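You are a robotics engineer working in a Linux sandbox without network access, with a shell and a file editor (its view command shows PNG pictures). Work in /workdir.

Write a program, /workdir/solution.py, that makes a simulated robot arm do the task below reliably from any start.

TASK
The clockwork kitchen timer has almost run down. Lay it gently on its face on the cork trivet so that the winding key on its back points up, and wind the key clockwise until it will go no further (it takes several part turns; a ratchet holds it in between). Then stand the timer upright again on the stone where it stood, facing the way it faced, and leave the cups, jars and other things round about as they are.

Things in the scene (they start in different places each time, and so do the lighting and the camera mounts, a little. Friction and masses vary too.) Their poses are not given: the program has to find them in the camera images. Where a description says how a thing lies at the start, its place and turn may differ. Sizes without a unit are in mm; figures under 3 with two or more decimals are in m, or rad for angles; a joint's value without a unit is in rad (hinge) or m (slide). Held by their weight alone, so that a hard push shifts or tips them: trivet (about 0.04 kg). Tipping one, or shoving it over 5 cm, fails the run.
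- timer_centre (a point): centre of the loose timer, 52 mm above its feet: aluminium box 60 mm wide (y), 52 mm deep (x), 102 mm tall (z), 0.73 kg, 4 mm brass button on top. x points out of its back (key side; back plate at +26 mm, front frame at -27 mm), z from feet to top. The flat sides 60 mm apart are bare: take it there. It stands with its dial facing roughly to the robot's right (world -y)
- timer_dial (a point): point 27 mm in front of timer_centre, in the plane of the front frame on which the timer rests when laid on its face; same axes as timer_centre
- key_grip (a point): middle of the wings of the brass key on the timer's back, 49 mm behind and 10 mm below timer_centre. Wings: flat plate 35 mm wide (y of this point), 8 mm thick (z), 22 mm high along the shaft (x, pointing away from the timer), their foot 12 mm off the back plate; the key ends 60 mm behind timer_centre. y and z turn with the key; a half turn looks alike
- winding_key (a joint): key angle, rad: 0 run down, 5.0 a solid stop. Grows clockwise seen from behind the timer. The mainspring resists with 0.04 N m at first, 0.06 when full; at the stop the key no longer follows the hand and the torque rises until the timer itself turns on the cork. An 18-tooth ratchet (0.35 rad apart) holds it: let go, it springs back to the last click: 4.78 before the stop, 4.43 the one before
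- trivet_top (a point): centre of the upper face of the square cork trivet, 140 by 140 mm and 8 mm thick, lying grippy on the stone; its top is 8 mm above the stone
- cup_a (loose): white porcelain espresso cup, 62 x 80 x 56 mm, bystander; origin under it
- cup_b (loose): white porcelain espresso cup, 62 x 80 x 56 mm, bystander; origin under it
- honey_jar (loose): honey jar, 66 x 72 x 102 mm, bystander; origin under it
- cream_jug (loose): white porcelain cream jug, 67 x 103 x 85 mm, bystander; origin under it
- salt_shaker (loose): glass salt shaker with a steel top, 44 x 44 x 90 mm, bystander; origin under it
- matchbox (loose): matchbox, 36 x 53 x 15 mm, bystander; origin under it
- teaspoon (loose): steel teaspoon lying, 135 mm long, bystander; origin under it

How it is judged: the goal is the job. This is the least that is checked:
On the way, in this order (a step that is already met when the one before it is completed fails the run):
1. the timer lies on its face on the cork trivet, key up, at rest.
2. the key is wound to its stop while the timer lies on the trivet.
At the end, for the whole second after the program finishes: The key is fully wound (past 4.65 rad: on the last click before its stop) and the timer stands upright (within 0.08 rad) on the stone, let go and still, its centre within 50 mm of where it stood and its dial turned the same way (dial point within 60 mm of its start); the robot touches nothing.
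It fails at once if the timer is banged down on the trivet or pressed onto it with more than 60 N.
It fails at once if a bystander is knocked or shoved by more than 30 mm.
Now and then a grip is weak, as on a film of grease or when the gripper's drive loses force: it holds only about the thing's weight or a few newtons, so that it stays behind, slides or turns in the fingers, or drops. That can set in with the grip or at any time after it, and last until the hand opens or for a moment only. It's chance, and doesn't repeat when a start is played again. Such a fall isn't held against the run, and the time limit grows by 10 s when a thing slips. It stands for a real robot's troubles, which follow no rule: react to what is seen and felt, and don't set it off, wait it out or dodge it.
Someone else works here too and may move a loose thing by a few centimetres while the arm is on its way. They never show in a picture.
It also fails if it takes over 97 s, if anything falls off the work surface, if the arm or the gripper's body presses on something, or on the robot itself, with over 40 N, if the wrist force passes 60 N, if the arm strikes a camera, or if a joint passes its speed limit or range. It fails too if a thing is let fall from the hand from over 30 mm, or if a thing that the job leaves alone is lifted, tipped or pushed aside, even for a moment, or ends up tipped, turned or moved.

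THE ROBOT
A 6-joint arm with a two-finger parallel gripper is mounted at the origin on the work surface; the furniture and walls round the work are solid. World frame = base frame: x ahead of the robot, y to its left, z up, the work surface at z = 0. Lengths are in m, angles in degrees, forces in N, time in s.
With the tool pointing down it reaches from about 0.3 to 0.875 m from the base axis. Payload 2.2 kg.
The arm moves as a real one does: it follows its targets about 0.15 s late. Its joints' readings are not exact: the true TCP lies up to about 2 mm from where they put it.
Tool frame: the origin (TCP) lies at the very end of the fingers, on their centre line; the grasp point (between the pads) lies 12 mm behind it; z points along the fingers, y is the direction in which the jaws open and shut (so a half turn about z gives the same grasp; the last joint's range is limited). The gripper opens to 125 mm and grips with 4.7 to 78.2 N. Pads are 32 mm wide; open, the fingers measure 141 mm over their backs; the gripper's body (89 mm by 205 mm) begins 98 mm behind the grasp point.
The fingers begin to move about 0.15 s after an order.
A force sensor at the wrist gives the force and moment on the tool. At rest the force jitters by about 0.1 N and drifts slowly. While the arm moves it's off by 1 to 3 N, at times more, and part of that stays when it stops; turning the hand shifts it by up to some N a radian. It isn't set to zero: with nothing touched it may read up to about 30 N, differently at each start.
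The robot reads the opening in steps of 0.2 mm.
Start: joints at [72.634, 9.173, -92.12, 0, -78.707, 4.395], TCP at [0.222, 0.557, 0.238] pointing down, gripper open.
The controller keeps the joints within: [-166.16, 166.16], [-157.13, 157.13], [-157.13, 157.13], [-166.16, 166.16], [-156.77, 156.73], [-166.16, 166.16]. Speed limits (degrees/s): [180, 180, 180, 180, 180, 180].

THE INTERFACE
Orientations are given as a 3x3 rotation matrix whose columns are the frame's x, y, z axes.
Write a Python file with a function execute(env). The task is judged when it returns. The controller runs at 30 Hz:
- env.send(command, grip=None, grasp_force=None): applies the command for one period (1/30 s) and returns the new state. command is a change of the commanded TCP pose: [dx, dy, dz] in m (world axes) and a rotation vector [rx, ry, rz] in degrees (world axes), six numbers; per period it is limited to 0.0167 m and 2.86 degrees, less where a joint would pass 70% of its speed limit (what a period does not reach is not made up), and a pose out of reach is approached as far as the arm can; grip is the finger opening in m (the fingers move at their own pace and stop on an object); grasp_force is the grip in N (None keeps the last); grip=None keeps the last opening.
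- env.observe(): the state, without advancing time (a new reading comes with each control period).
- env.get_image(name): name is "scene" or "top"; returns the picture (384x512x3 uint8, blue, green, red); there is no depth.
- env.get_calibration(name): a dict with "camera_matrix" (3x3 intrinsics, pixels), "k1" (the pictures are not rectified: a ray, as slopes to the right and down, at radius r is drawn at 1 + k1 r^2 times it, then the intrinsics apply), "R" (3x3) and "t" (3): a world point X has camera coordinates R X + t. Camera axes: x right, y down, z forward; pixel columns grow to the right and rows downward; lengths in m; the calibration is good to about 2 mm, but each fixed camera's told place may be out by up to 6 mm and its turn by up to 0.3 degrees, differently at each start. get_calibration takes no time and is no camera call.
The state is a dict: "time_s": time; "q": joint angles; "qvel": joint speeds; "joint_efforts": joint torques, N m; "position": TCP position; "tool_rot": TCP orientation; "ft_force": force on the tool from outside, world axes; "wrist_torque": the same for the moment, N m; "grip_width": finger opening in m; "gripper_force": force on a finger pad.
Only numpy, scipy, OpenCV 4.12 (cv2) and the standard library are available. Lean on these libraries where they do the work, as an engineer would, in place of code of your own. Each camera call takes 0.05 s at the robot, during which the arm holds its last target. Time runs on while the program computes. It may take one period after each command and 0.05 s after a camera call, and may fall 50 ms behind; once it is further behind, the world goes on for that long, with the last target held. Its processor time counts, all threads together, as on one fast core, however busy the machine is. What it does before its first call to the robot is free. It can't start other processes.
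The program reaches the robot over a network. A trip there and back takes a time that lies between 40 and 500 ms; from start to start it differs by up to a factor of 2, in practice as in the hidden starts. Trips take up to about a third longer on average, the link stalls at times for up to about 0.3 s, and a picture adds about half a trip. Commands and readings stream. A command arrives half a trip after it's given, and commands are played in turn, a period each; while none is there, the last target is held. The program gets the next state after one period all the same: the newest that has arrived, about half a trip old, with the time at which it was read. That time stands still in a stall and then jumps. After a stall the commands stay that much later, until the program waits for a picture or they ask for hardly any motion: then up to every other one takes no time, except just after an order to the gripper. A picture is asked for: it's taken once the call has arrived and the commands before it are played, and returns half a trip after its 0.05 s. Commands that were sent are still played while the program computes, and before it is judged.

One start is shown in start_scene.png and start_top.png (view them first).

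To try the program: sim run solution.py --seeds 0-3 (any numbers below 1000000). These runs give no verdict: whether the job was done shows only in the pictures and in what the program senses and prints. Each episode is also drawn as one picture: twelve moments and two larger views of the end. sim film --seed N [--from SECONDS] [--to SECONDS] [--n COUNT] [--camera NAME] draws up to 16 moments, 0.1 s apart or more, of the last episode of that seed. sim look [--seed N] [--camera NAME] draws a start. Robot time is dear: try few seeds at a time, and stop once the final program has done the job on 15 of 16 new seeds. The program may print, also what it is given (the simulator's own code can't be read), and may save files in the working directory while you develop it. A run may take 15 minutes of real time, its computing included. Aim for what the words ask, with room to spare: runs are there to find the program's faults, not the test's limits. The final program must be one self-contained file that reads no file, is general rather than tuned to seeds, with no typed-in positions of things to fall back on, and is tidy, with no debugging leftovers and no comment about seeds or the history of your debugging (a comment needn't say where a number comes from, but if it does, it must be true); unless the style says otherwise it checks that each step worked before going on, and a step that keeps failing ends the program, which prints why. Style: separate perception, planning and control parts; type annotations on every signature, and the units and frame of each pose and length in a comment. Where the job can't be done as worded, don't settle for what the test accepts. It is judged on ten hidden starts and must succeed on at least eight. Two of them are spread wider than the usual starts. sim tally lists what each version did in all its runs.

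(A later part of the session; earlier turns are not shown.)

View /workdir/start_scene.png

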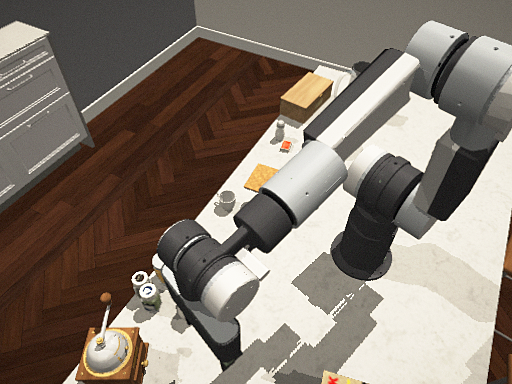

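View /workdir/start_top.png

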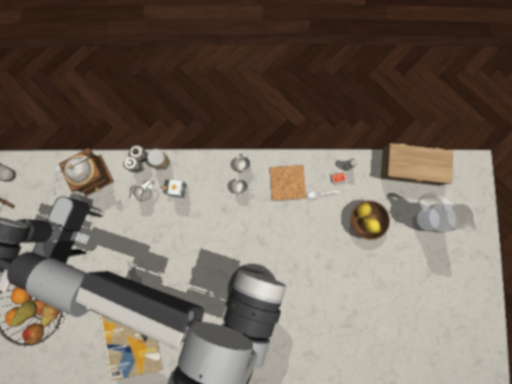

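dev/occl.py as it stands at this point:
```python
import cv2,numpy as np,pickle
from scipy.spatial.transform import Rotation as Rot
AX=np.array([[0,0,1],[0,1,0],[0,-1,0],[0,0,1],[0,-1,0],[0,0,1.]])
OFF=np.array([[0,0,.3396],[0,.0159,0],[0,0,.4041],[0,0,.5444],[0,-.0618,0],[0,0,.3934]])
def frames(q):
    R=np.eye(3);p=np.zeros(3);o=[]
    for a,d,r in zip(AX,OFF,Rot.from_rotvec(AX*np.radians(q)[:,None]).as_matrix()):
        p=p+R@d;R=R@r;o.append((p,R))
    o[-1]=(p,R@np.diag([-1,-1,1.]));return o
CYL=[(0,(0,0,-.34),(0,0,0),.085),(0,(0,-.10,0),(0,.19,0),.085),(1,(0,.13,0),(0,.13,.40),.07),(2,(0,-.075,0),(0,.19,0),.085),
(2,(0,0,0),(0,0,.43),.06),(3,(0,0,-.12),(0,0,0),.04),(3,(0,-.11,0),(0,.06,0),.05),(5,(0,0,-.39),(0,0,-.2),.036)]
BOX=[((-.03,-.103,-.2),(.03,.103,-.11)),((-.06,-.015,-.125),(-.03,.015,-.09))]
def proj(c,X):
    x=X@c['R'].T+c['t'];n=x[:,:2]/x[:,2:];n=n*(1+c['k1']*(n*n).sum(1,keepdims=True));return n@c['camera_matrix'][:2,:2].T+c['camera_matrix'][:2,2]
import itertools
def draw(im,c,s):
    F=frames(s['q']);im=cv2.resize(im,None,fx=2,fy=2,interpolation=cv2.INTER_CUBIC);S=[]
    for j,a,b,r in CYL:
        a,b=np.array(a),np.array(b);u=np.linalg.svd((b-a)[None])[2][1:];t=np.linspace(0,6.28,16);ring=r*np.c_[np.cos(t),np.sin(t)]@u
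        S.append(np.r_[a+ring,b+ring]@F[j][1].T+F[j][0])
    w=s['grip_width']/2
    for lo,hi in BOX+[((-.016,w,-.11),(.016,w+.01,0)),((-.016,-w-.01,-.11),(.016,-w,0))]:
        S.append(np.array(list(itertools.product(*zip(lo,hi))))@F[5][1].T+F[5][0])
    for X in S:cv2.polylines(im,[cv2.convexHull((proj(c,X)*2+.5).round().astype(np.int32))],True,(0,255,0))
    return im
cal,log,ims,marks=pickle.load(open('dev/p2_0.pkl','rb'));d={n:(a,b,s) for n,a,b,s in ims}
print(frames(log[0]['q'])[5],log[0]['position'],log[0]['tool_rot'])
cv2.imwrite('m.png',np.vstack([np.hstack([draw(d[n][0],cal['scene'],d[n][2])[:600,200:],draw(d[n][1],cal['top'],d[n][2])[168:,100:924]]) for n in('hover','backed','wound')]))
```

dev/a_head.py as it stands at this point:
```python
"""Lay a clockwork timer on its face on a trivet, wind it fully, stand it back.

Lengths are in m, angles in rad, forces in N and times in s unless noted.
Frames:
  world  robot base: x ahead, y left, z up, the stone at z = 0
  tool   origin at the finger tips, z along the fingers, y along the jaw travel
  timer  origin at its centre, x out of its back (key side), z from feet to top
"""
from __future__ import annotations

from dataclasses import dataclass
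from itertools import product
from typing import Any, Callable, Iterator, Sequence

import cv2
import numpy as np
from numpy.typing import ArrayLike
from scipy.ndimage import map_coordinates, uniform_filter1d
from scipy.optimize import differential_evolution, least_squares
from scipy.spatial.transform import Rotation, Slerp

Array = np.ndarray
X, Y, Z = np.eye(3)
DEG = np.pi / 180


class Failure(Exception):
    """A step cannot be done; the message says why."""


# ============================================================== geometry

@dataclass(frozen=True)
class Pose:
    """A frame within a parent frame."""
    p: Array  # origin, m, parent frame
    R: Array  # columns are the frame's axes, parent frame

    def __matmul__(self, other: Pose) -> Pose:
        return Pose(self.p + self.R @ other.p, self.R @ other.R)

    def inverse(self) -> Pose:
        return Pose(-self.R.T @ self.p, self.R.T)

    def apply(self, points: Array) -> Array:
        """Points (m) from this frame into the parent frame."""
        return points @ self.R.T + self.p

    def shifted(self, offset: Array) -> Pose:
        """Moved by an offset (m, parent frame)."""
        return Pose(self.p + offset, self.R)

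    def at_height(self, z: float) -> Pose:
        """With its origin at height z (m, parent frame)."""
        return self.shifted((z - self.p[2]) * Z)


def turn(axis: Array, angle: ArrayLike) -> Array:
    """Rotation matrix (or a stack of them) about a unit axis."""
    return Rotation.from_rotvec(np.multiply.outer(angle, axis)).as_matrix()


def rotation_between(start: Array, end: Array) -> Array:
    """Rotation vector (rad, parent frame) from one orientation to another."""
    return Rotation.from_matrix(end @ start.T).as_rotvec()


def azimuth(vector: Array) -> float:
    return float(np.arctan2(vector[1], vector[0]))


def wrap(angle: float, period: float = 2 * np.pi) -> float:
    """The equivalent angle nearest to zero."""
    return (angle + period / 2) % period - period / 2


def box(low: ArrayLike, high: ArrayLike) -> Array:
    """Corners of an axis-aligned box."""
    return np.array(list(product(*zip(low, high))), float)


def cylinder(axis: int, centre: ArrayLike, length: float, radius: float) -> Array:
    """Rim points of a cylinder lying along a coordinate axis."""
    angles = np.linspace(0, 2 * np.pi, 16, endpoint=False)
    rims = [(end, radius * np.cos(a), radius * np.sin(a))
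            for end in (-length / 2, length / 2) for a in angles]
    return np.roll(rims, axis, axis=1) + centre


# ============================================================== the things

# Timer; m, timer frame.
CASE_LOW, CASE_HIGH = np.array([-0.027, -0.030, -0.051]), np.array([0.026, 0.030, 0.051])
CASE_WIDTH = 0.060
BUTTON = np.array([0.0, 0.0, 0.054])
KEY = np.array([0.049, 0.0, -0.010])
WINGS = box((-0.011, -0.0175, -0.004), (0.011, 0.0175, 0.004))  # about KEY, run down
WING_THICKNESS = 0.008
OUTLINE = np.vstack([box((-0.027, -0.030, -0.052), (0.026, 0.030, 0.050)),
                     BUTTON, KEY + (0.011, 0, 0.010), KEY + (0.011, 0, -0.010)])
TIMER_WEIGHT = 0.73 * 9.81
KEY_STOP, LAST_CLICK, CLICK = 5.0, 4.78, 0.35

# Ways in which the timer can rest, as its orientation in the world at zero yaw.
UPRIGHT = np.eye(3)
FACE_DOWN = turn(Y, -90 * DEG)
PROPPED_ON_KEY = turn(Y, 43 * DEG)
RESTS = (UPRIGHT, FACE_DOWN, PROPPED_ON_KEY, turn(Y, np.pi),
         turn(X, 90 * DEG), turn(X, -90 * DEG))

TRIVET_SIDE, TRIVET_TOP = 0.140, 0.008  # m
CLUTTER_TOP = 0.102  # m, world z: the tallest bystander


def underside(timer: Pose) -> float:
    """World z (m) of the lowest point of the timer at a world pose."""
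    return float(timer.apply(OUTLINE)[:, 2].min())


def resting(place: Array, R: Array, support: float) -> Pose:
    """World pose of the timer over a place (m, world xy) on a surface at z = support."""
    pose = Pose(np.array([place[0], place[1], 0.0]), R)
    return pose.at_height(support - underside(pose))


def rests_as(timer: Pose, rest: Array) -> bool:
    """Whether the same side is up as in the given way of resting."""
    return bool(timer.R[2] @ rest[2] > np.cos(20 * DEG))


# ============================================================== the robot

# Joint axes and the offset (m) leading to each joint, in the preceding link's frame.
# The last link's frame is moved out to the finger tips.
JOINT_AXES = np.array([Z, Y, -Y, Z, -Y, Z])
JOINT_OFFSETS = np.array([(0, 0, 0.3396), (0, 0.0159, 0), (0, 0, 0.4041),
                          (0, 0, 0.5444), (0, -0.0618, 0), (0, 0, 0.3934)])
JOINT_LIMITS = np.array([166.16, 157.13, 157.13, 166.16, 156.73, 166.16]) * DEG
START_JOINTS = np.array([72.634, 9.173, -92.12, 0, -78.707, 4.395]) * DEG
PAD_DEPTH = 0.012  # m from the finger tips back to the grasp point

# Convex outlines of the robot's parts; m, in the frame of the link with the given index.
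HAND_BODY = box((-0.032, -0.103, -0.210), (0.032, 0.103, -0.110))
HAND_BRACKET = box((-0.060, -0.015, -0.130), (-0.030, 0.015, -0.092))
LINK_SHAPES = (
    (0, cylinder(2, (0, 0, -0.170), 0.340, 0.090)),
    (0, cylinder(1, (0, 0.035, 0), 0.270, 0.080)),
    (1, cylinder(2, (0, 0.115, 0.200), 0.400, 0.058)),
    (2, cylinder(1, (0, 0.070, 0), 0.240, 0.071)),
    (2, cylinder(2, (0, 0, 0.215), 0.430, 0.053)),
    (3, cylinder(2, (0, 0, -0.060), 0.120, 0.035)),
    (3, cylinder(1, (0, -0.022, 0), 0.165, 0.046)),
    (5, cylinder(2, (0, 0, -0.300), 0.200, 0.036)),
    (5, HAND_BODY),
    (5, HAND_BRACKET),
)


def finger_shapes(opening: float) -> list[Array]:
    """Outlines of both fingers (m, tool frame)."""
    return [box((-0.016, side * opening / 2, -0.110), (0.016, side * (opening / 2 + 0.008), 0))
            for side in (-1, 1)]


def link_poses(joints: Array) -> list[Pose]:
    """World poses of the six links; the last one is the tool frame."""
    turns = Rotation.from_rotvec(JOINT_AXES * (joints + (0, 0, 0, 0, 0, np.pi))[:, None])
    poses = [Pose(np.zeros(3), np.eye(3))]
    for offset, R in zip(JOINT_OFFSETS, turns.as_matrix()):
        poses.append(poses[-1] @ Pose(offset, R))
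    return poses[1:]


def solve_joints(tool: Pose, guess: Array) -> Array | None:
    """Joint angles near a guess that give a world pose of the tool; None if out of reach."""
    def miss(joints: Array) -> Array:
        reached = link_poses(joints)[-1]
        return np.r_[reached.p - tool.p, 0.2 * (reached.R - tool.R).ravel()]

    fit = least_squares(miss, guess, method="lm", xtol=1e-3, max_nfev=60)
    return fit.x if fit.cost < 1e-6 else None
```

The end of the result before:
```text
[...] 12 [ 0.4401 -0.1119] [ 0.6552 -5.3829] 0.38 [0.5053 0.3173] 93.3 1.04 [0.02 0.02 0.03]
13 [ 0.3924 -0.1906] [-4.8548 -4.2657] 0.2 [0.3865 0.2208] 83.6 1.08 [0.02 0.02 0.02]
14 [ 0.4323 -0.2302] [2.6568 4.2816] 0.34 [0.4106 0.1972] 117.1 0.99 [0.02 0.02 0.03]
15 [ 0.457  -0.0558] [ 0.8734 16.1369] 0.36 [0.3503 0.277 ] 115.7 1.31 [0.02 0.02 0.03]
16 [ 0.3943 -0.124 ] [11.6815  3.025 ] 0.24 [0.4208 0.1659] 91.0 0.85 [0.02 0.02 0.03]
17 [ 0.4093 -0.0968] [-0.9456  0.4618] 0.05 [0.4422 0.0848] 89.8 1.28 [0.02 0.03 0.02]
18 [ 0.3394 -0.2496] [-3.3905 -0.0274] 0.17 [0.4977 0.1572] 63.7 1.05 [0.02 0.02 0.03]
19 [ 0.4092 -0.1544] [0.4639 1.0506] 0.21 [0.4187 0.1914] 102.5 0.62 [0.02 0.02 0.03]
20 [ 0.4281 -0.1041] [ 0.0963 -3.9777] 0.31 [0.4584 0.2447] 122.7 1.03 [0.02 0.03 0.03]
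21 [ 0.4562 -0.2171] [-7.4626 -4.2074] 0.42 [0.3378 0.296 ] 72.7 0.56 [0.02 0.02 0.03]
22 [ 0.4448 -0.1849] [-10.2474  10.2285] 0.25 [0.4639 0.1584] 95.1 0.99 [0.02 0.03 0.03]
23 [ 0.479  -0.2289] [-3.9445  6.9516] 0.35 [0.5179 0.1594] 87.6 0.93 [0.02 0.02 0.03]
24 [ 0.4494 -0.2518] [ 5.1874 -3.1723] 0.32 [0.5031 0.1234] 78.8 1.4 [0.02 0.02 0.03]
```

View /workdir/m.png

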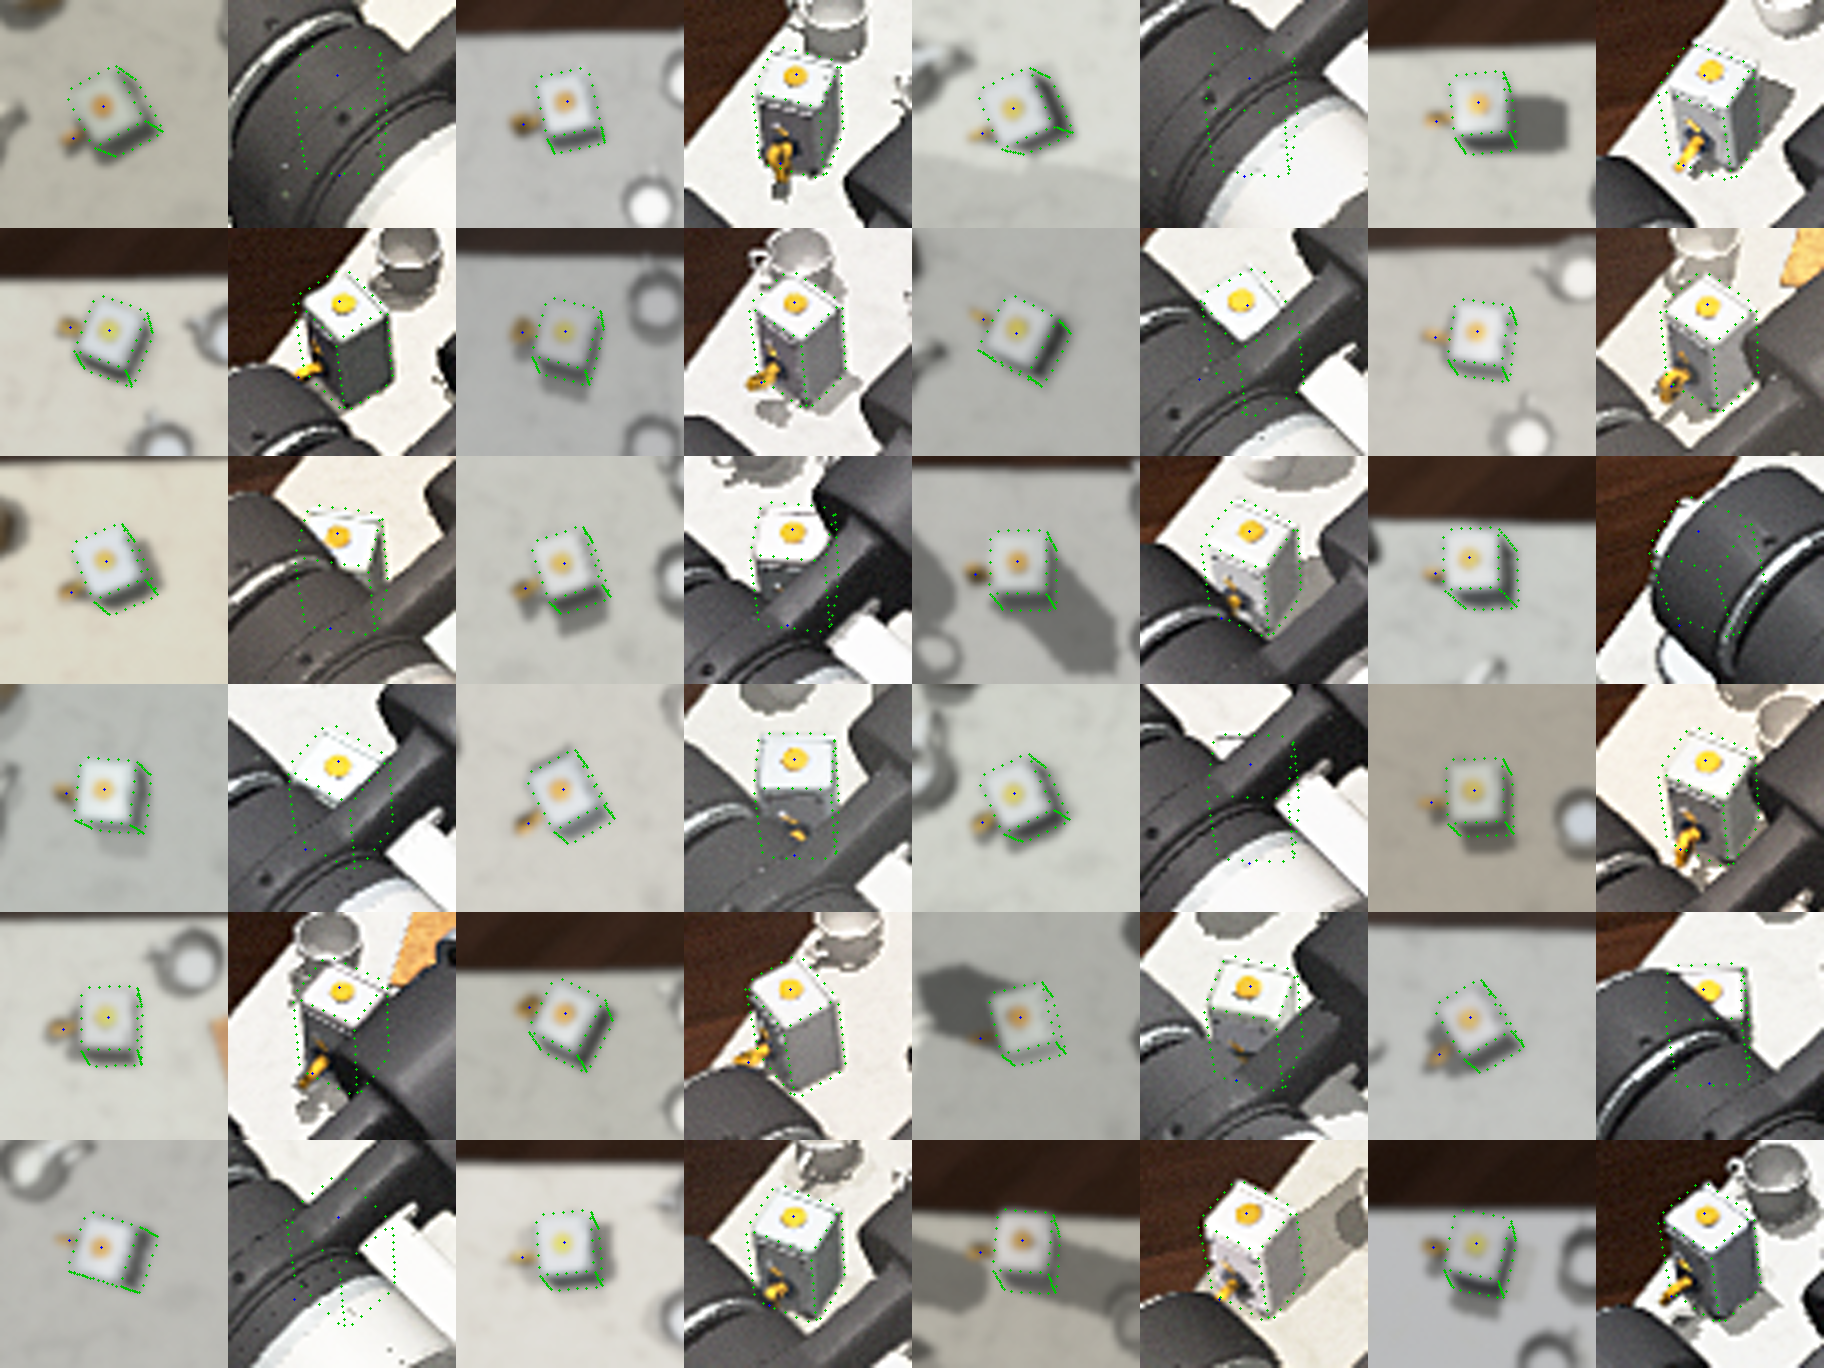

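```bash
cd /workdir; cat > dev/t2.py <<'E'
__name__='x';exec(open('dev/t1.py').read())
cal,log,ims,marks=pickle.load(open('dev/p2_0.pkl','rb'))
C={n:Camera(cal[n]) for n in cal}
V={name:([View(C[n],im,s['q']*DEG,s['grip_width']) for n,im in(('scene',a),('top',b))],(a,b),s) for name,a,b,s in ims}
tv=find_trivet(V['start'][0][1])
for n in V:
    t2,seen=refine_trivet(V[n][0][:1],tv,.05,20*DEG);print(n,(t2.p-tv.p)*1000,round(seen,2))
t2,_=refine_trivet(V['start'][0][:1],tv,.025,.5*DEG);C['scene'].correction=tv.p-t2.p
V={name:([View(C[n],im,s['q']*DEG,s['grip_width']) for n,im in(('scene',a),('top',b))],(a,b),s) for name,a,b,s in ims}
out=[]
G=turn(Y,35*DEG)@np.diag([1,-1,-1.]);G=Pose(np.array([.005,0,.006])+G[:,2]*.012,G)
for n,(v,im,s) in V.items():
    if n in('start','around','released','keyheld','wound'):continue
    t0=time.process_time()
    if n in('hover','backed','clear','abovekey','keyfree','hover2','end'):
        p,m=search_timer(v,RESTS,tv,np.array([.45,0,0]),.4);k=read_key(v,p)
        print(n,p.p,p.R[2],round(azimuth(p.R[:,1])/DEG,1),round(m,2),'key',round(k,2),[round(read_key([x],p),2) for x in v],round(time.process_time()-t0,2))
        q,m=search_timer(v[:1],RESTS,tv,np.array([.45,0,0]),.4);print('   scene only',q.p,round(azimuth(q.R[:,1])/DEG,1),round(m,2))
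    else:
        k=None;print(n,end=' ');e=Pose(s['position'],s['tool_rot'])@G.inverse();p,m=refine_held(v,e)
        w=Pose(e.p+e.R@[.012,0,-.015],turn(e.R[:,1],20*DEG)@e.R);print('    wrong',end=' ');refine_held(v,w)
    out+=[tile(im[0],v[0],p,k),tile(im[1],v[1],p,k)]
grid(out,8,'m.png')
o=[]
for n in('backed','keyfree','hover2'):
  for v in V[n][0]:
    c=v.camera.project(np.array([.456,-.22,.06])).round()
    o+=[cv2.resize(cv2.getRectSubPix(np.clip(x,0,1).astype(np.float32),(57,57),tuple(c))*255,None,fx=4,fy=4,interpolation=0).astype(np.uint8) for x in(v.gold*2,v.brass,v.cork)]
grid(o,6,'z.png')
E
python3 dev/t2.py
```

View /workdir/m.png

View /workdir/z.png

```text
Traceback (most recent call last):
  File "/workdir/dev/t2.py", line 1, in <module>
    __name__='x';exec(open('dev/t1.py').read())
                 ~~~~^^^^^^^^^^^^^^^^^^^^^^^^^^
  File "<string>", line 2, in <module>
  File "<string>", line 33, in <module>
AttributeError: 'NoneType' object has no attribute '__dict__'. Did you mean: '__dir__'?
```

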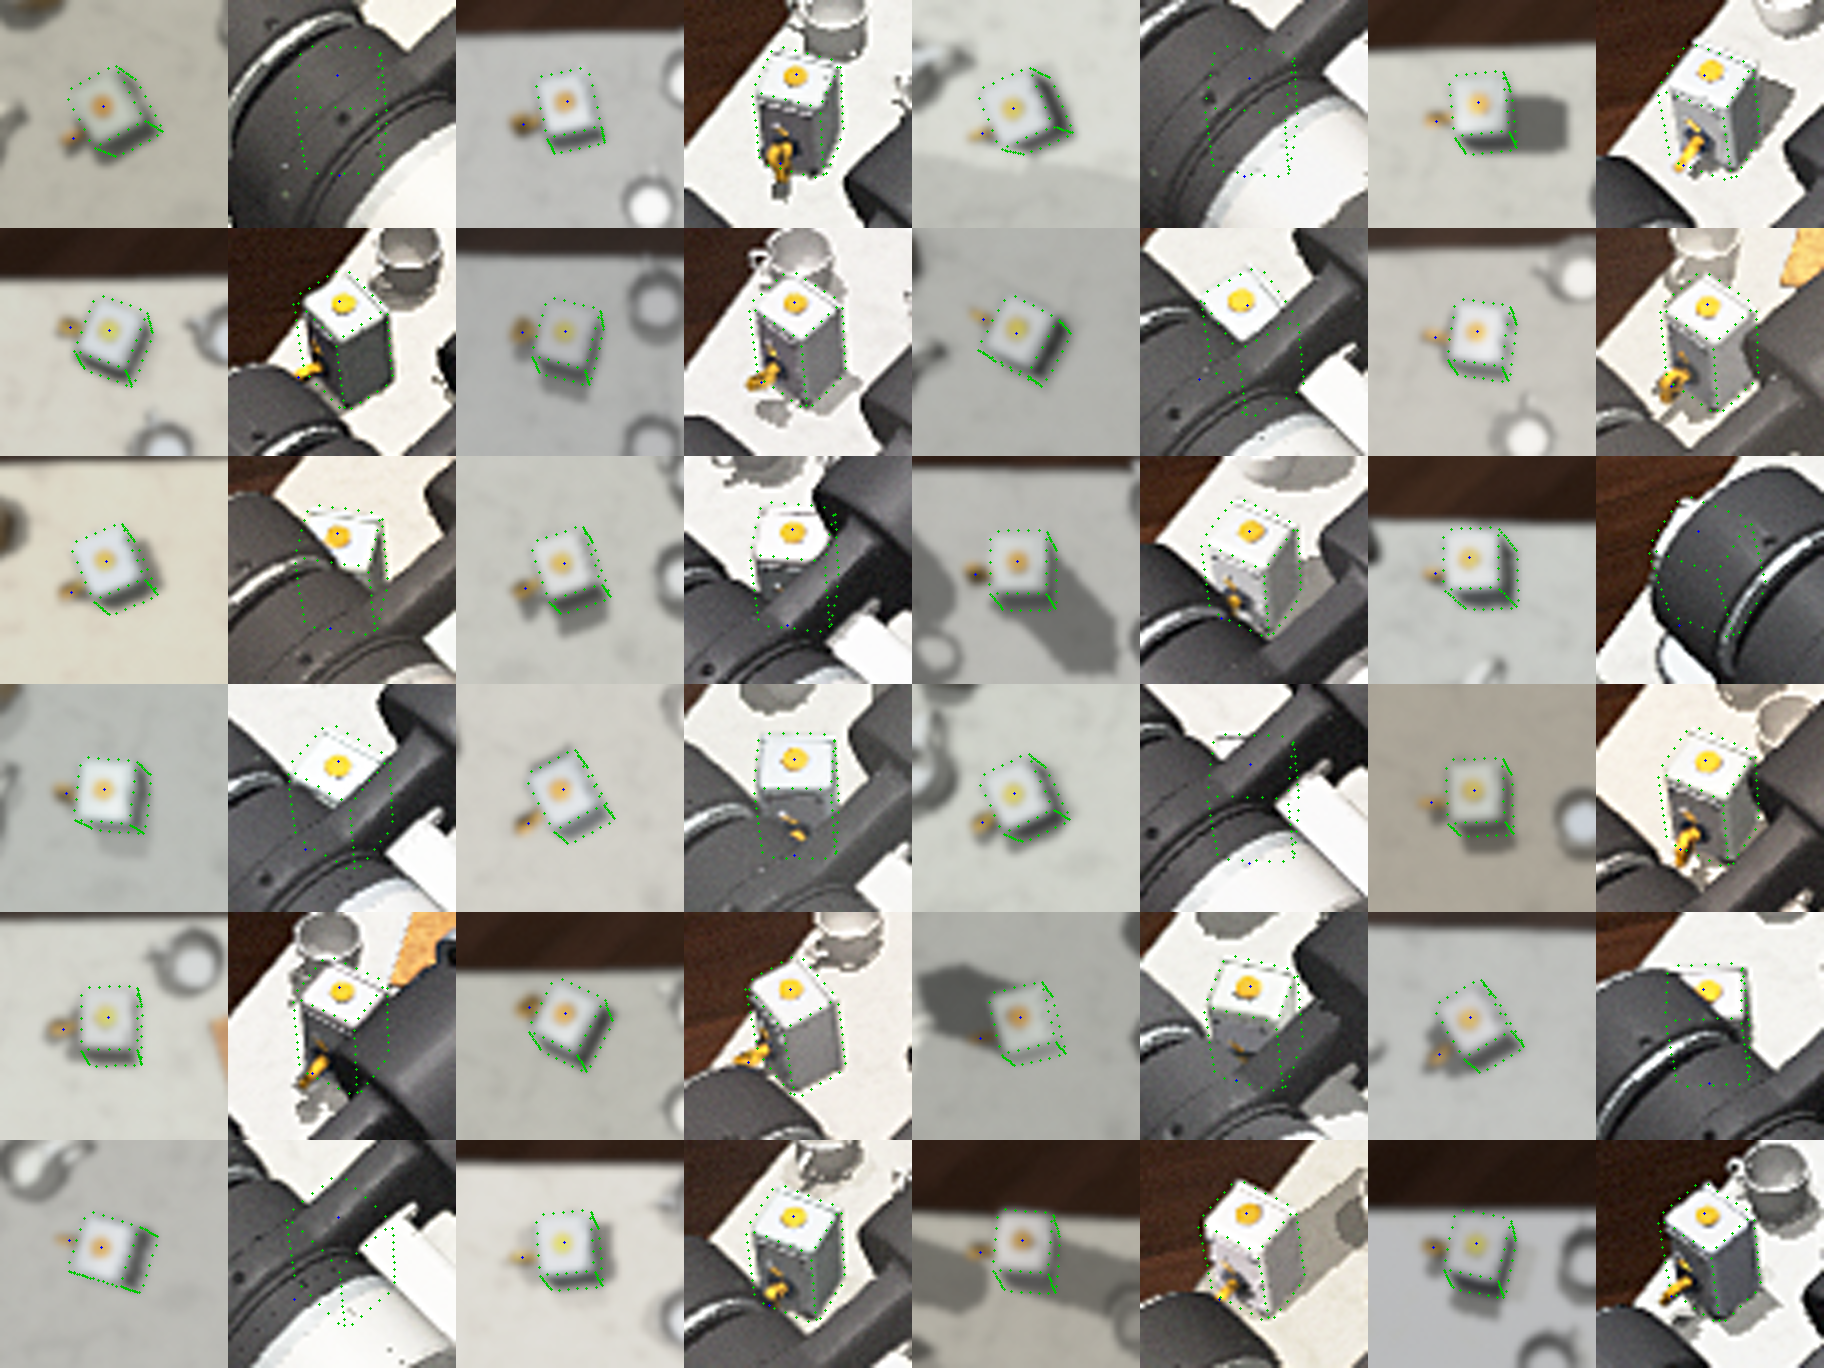

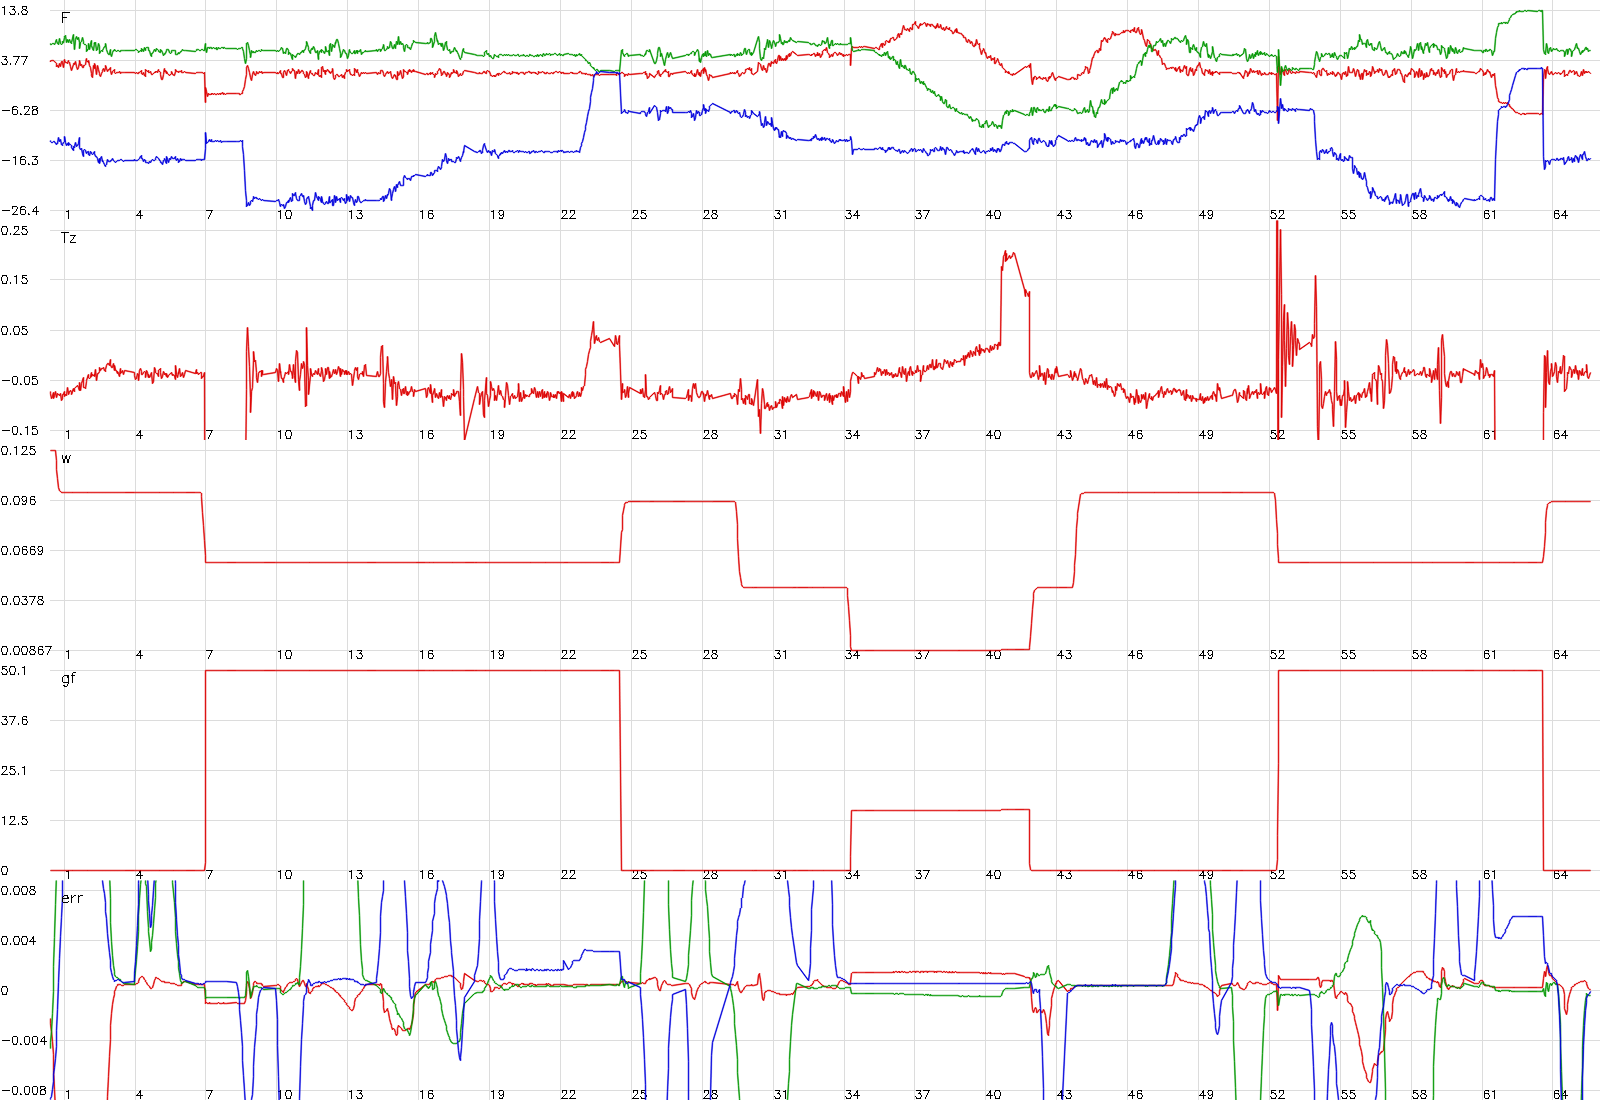

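```bash
cd /workdir; sed -i '/^from dataclasses import dataclass/d; /^@dataclass(frozen=True)/d; s/^class Pose:/class Pose(NamedTuple):/; s/Iterator, Sequence/Iterator, NamedTuple, Sequence/' dev/a_head.py; python3 dev/t2.py
```

```text
start [-13.2964   4.648    0.    ] 0.35
hover [-14.9093   5.0283   0.    ] 0.15
around [-19.7691  -1.2916   0.    ] 0.08
closed [-19.7348  -0.7145   0.    ] 0.08
lifted [-16.8505   6.0004   0.    ] 0.11
high [-14.1142   5.679    0.    ] 0.58
mid [-13.7073   6.8017   0.    ] 0.52
over [-13.9181   6.2993   0.    ] 0.53
down [-13.2682   6.2562   0.    ] 0.5
released [-14.0625   5.7839   0.    ] 0.47
backed [-13.5017   5.714    0.    ] 0.57
clear [-13.6346   5.9759   0.    ] 0.57
abovekey [-14.1146   5.6477   0.    ] 0.52
keyheld [-14.2064   5.7271   0.    ] 0.51
wound [-13.7702   5.9113   0.    ] 0.51
keyfree [-13.4353   5.5903   0.    ] 0.52
hover2 [-13.5707   5.8177   0.    ] 0.56
closed2 [-13.4329   6.502    0.    ] 0.52
over2 [-16.5293   5.7553   0.    ] 0.13
down2 [-16.2553   4.3653   0.    ] 0.09
end [-15.7685   4.2819   0.    ] 0.15
hover [0.4558 0.1287 0.052 ] [0. 0. 1.] -179.3 1.73 key 0.0 [0.0, 0.0] 0.17
   scene only [0.5291 0.2961 0.052 ] -129.5 0.46
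closed [ 0.0024 -0.0042  0.0002 -0.0523] 0.79 [ 0.0028 -0.0041  0.0006 -0.0613] 0.8
    wrong [-0.008 -0.005 -0.008  0.015] -0.08 [-0.0086 -0.0065 -0.0004 -0.4106] 0.71
lifted [ 0.0003 -0.0036 -0.0004 -0.0521] 0.68 [ 0.0005 -0.0035 -0.0001 -0.0583] 0.69
    wrong [-0.006  -0.0073  0.0079 -0.0011] -0.17 [-0.0062  0.0046  0.0036  0.4906] 0.11
high [-0.0004 -0.0025  0.0027  0.0391] 0.6 [ 0.     -0.0021  0.0033  0.0318] 0.61
    wrong [-0.008  -0.0079  0.008   0.0383] -0.15 [-0.0187 -0.0034  0.0102 -0.2892] 0.48
mid [-0.0036 -0.0026  0.0029 -0.046 ] 1.58 [-0.0045 -0.0027  0.0029 -0.0464] 1.58
    wrong [-0.008  -0.0042  0.008  -0.0523] -0.44 [-0.021  -0.0026  0.0114 -0.3953] 1.43
over [ 0.0003  0.0006  0.0002 -0.0523] 0.89 [ 0.0005  0.0005 -0.     -0.055 ] 0.89
    wrong [ 0.0005  0.008   0.008  -0.0523] 0.28 [-0.0115  0.0022  0.0082 -0.4041] 0.76
down [ 0.0001  0.0009 -0.0006 -0.047 ] 0.78 [ 0.      0.0009 -0.0005 -0.0436] 0.78
    wrong [ 0.0008  0.0079  0.0078 -0.0523] 0.25 [-0.0075  0.0038  0.0064 -0.3883] 0.67
backed [ 0.4606 -0.2184  0.035 ] [1. 0. 0.] 179.9 1.45 key 1.88 [1.88, 0.0] 0.37
   scene only [ 0.4569 -0.1945  0.035 ] 5.9 0.9
clear [ 0.459 -0.22   0.035] [1. 0. 0.] -179.8 1.62 key 1.88 [1.88, 0.0] 0.31
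   scene only [ 0.457  -0.1946  0.035 ] 6.0 0.88
abovekey [ 0.4474 -0.1784  0.06  ] [0. 0. 1.] 114.4 0.79 key 0.98 [0.98, 0.0] 0.28
   scene only [ 0.4474 -0.1784  0.06  ] 114.4 0.79
keyfree [ 0.4612 -0.195   0.035 ] [1. 0. 0.] -11.7 0.8 key 0.0 [0.0, 0.0] 0.23
   scene only [ 0.4612 -0.195   0.035 ] -11.7 0.8
hover2 [ 0.4574 -0.2181  0.035 ] [1. 0. 0.] 166.7 1.53 key 1.54 [1.54, 0.0] 0.34
   scene only [ 0.4559 -0.2199  0.035 ] 166.6 1.06
closed2 [-0.0063 -0.0026 -0.0018 -0.0514] 0.66 [-0.0091 -0.0036 -0.0011 -0.0842] 0.68
    wrong [-0.0006  0.0065  0.003  -0.0519] 0.25 [-0.0127  0.0005  0.0011 -0.4276] 0.58
over2 [ 0.0022 -0.0027  0.0004 -0.0524] 0.53 [ 0.0083 -0.0056 -0.0153 -0.1414] 0.67
    wrong [-0.0012 -0.0056  0.0055  0.0004] 0.16 [-0.0019 -0.0069 -0.0153 -0.4103] 0.66
down2 [ 0.0009 -0.0018 -0.0009 -0.0518] 0.57 [ 0.0015 -0.0016 -0.     -0.0652] 0.59
    wrong [-0.0076 -0.0073 -0.0079  0.0215] 0.12 [-0.0056 -0.0055 -0.0099 -0.4121] 0.62
end [0.4593 0.1319 0.052 ] [0. 0. 1.] -177.7 1.49 key 1.68 [0.0, 1.68] 0.26
   scene only [0.532 0.302 0.052] -125.1 0.36
```

View /workdir/m.png

View /workdir/z.png

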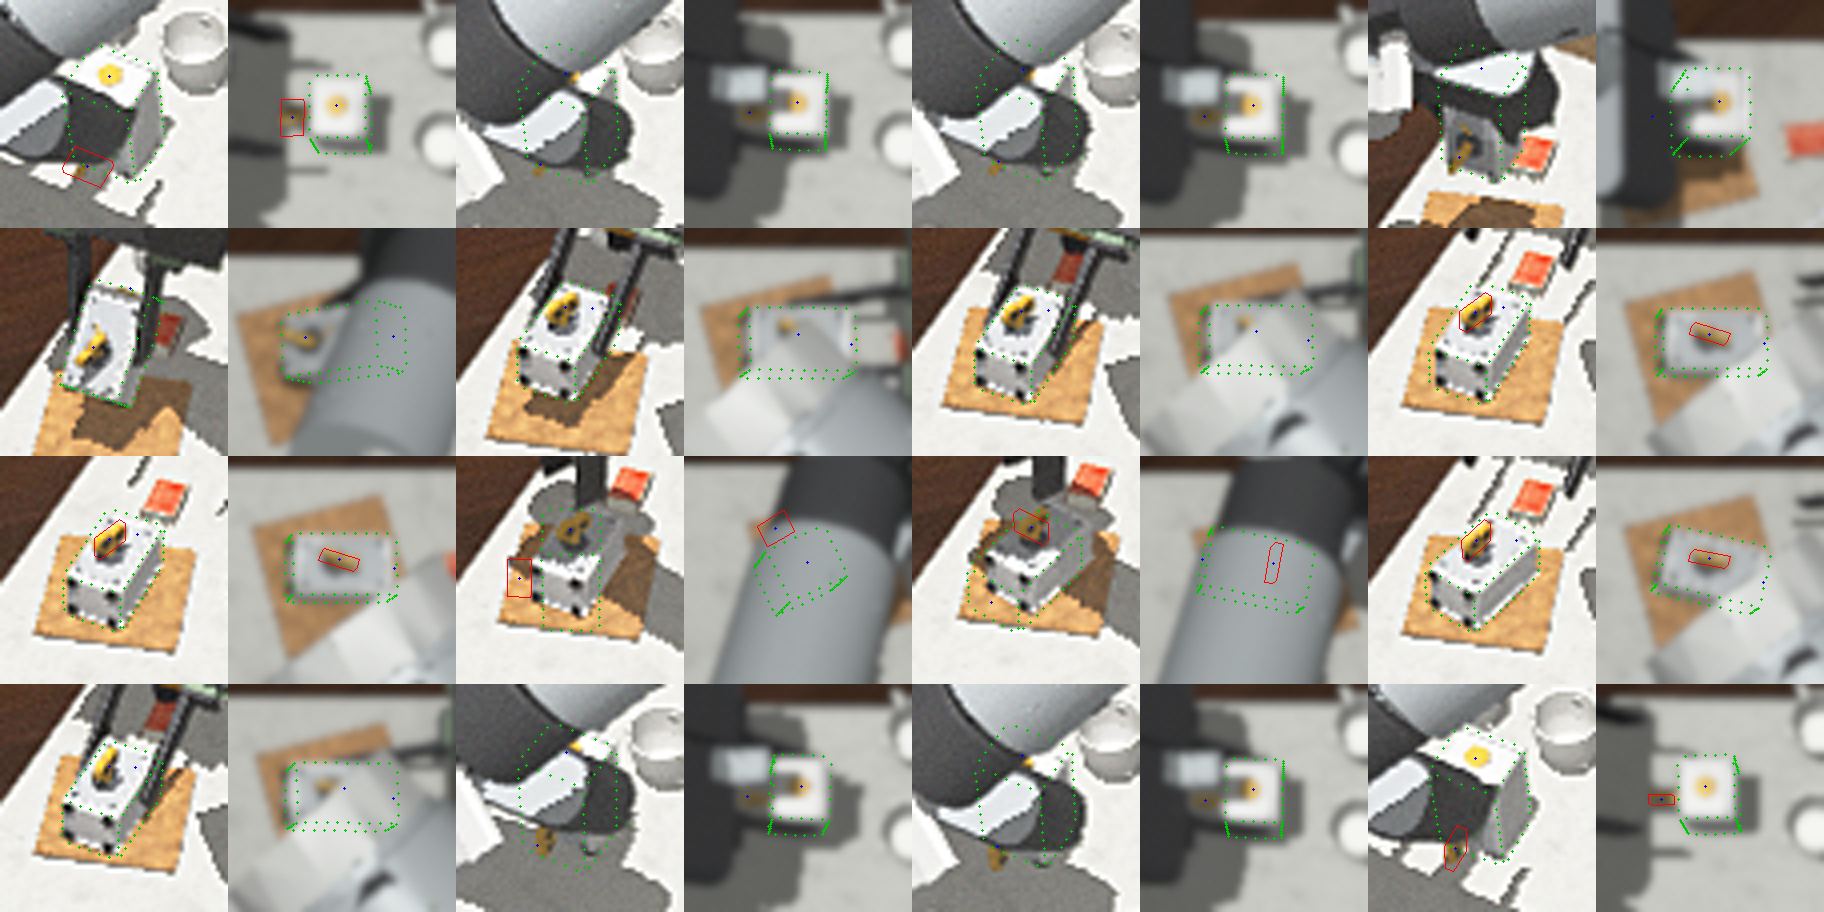

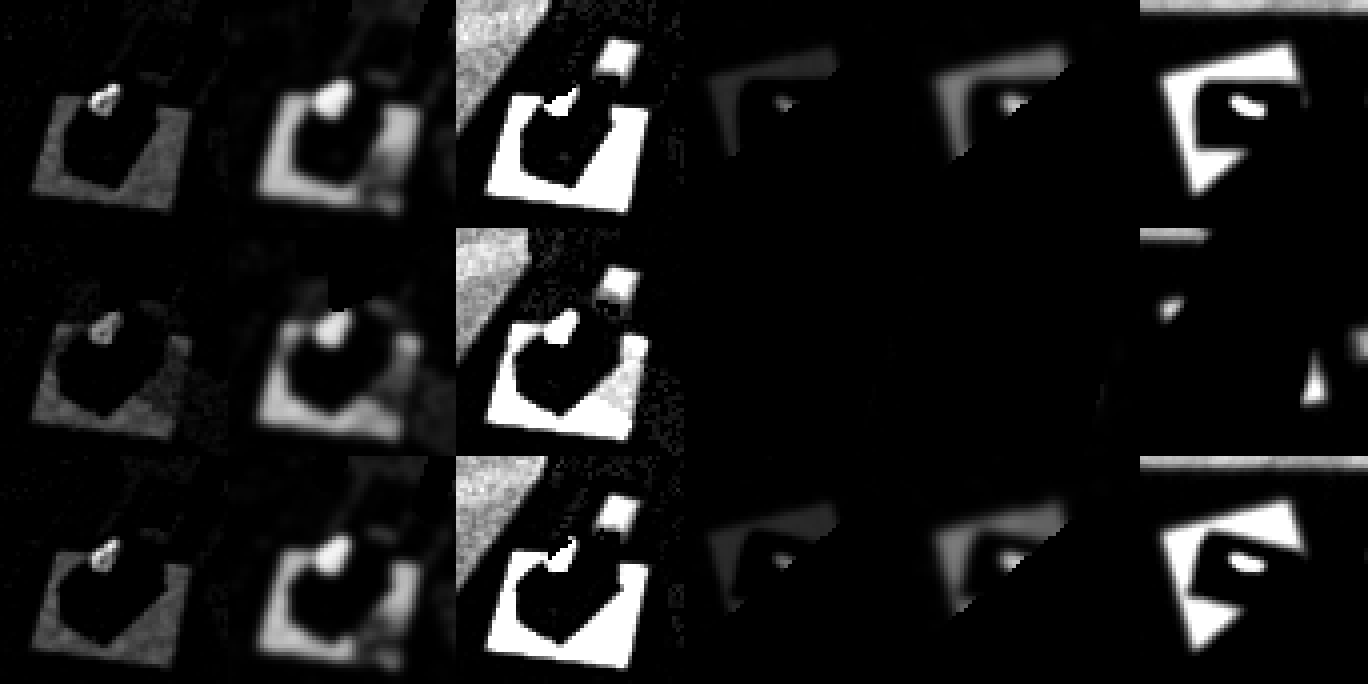

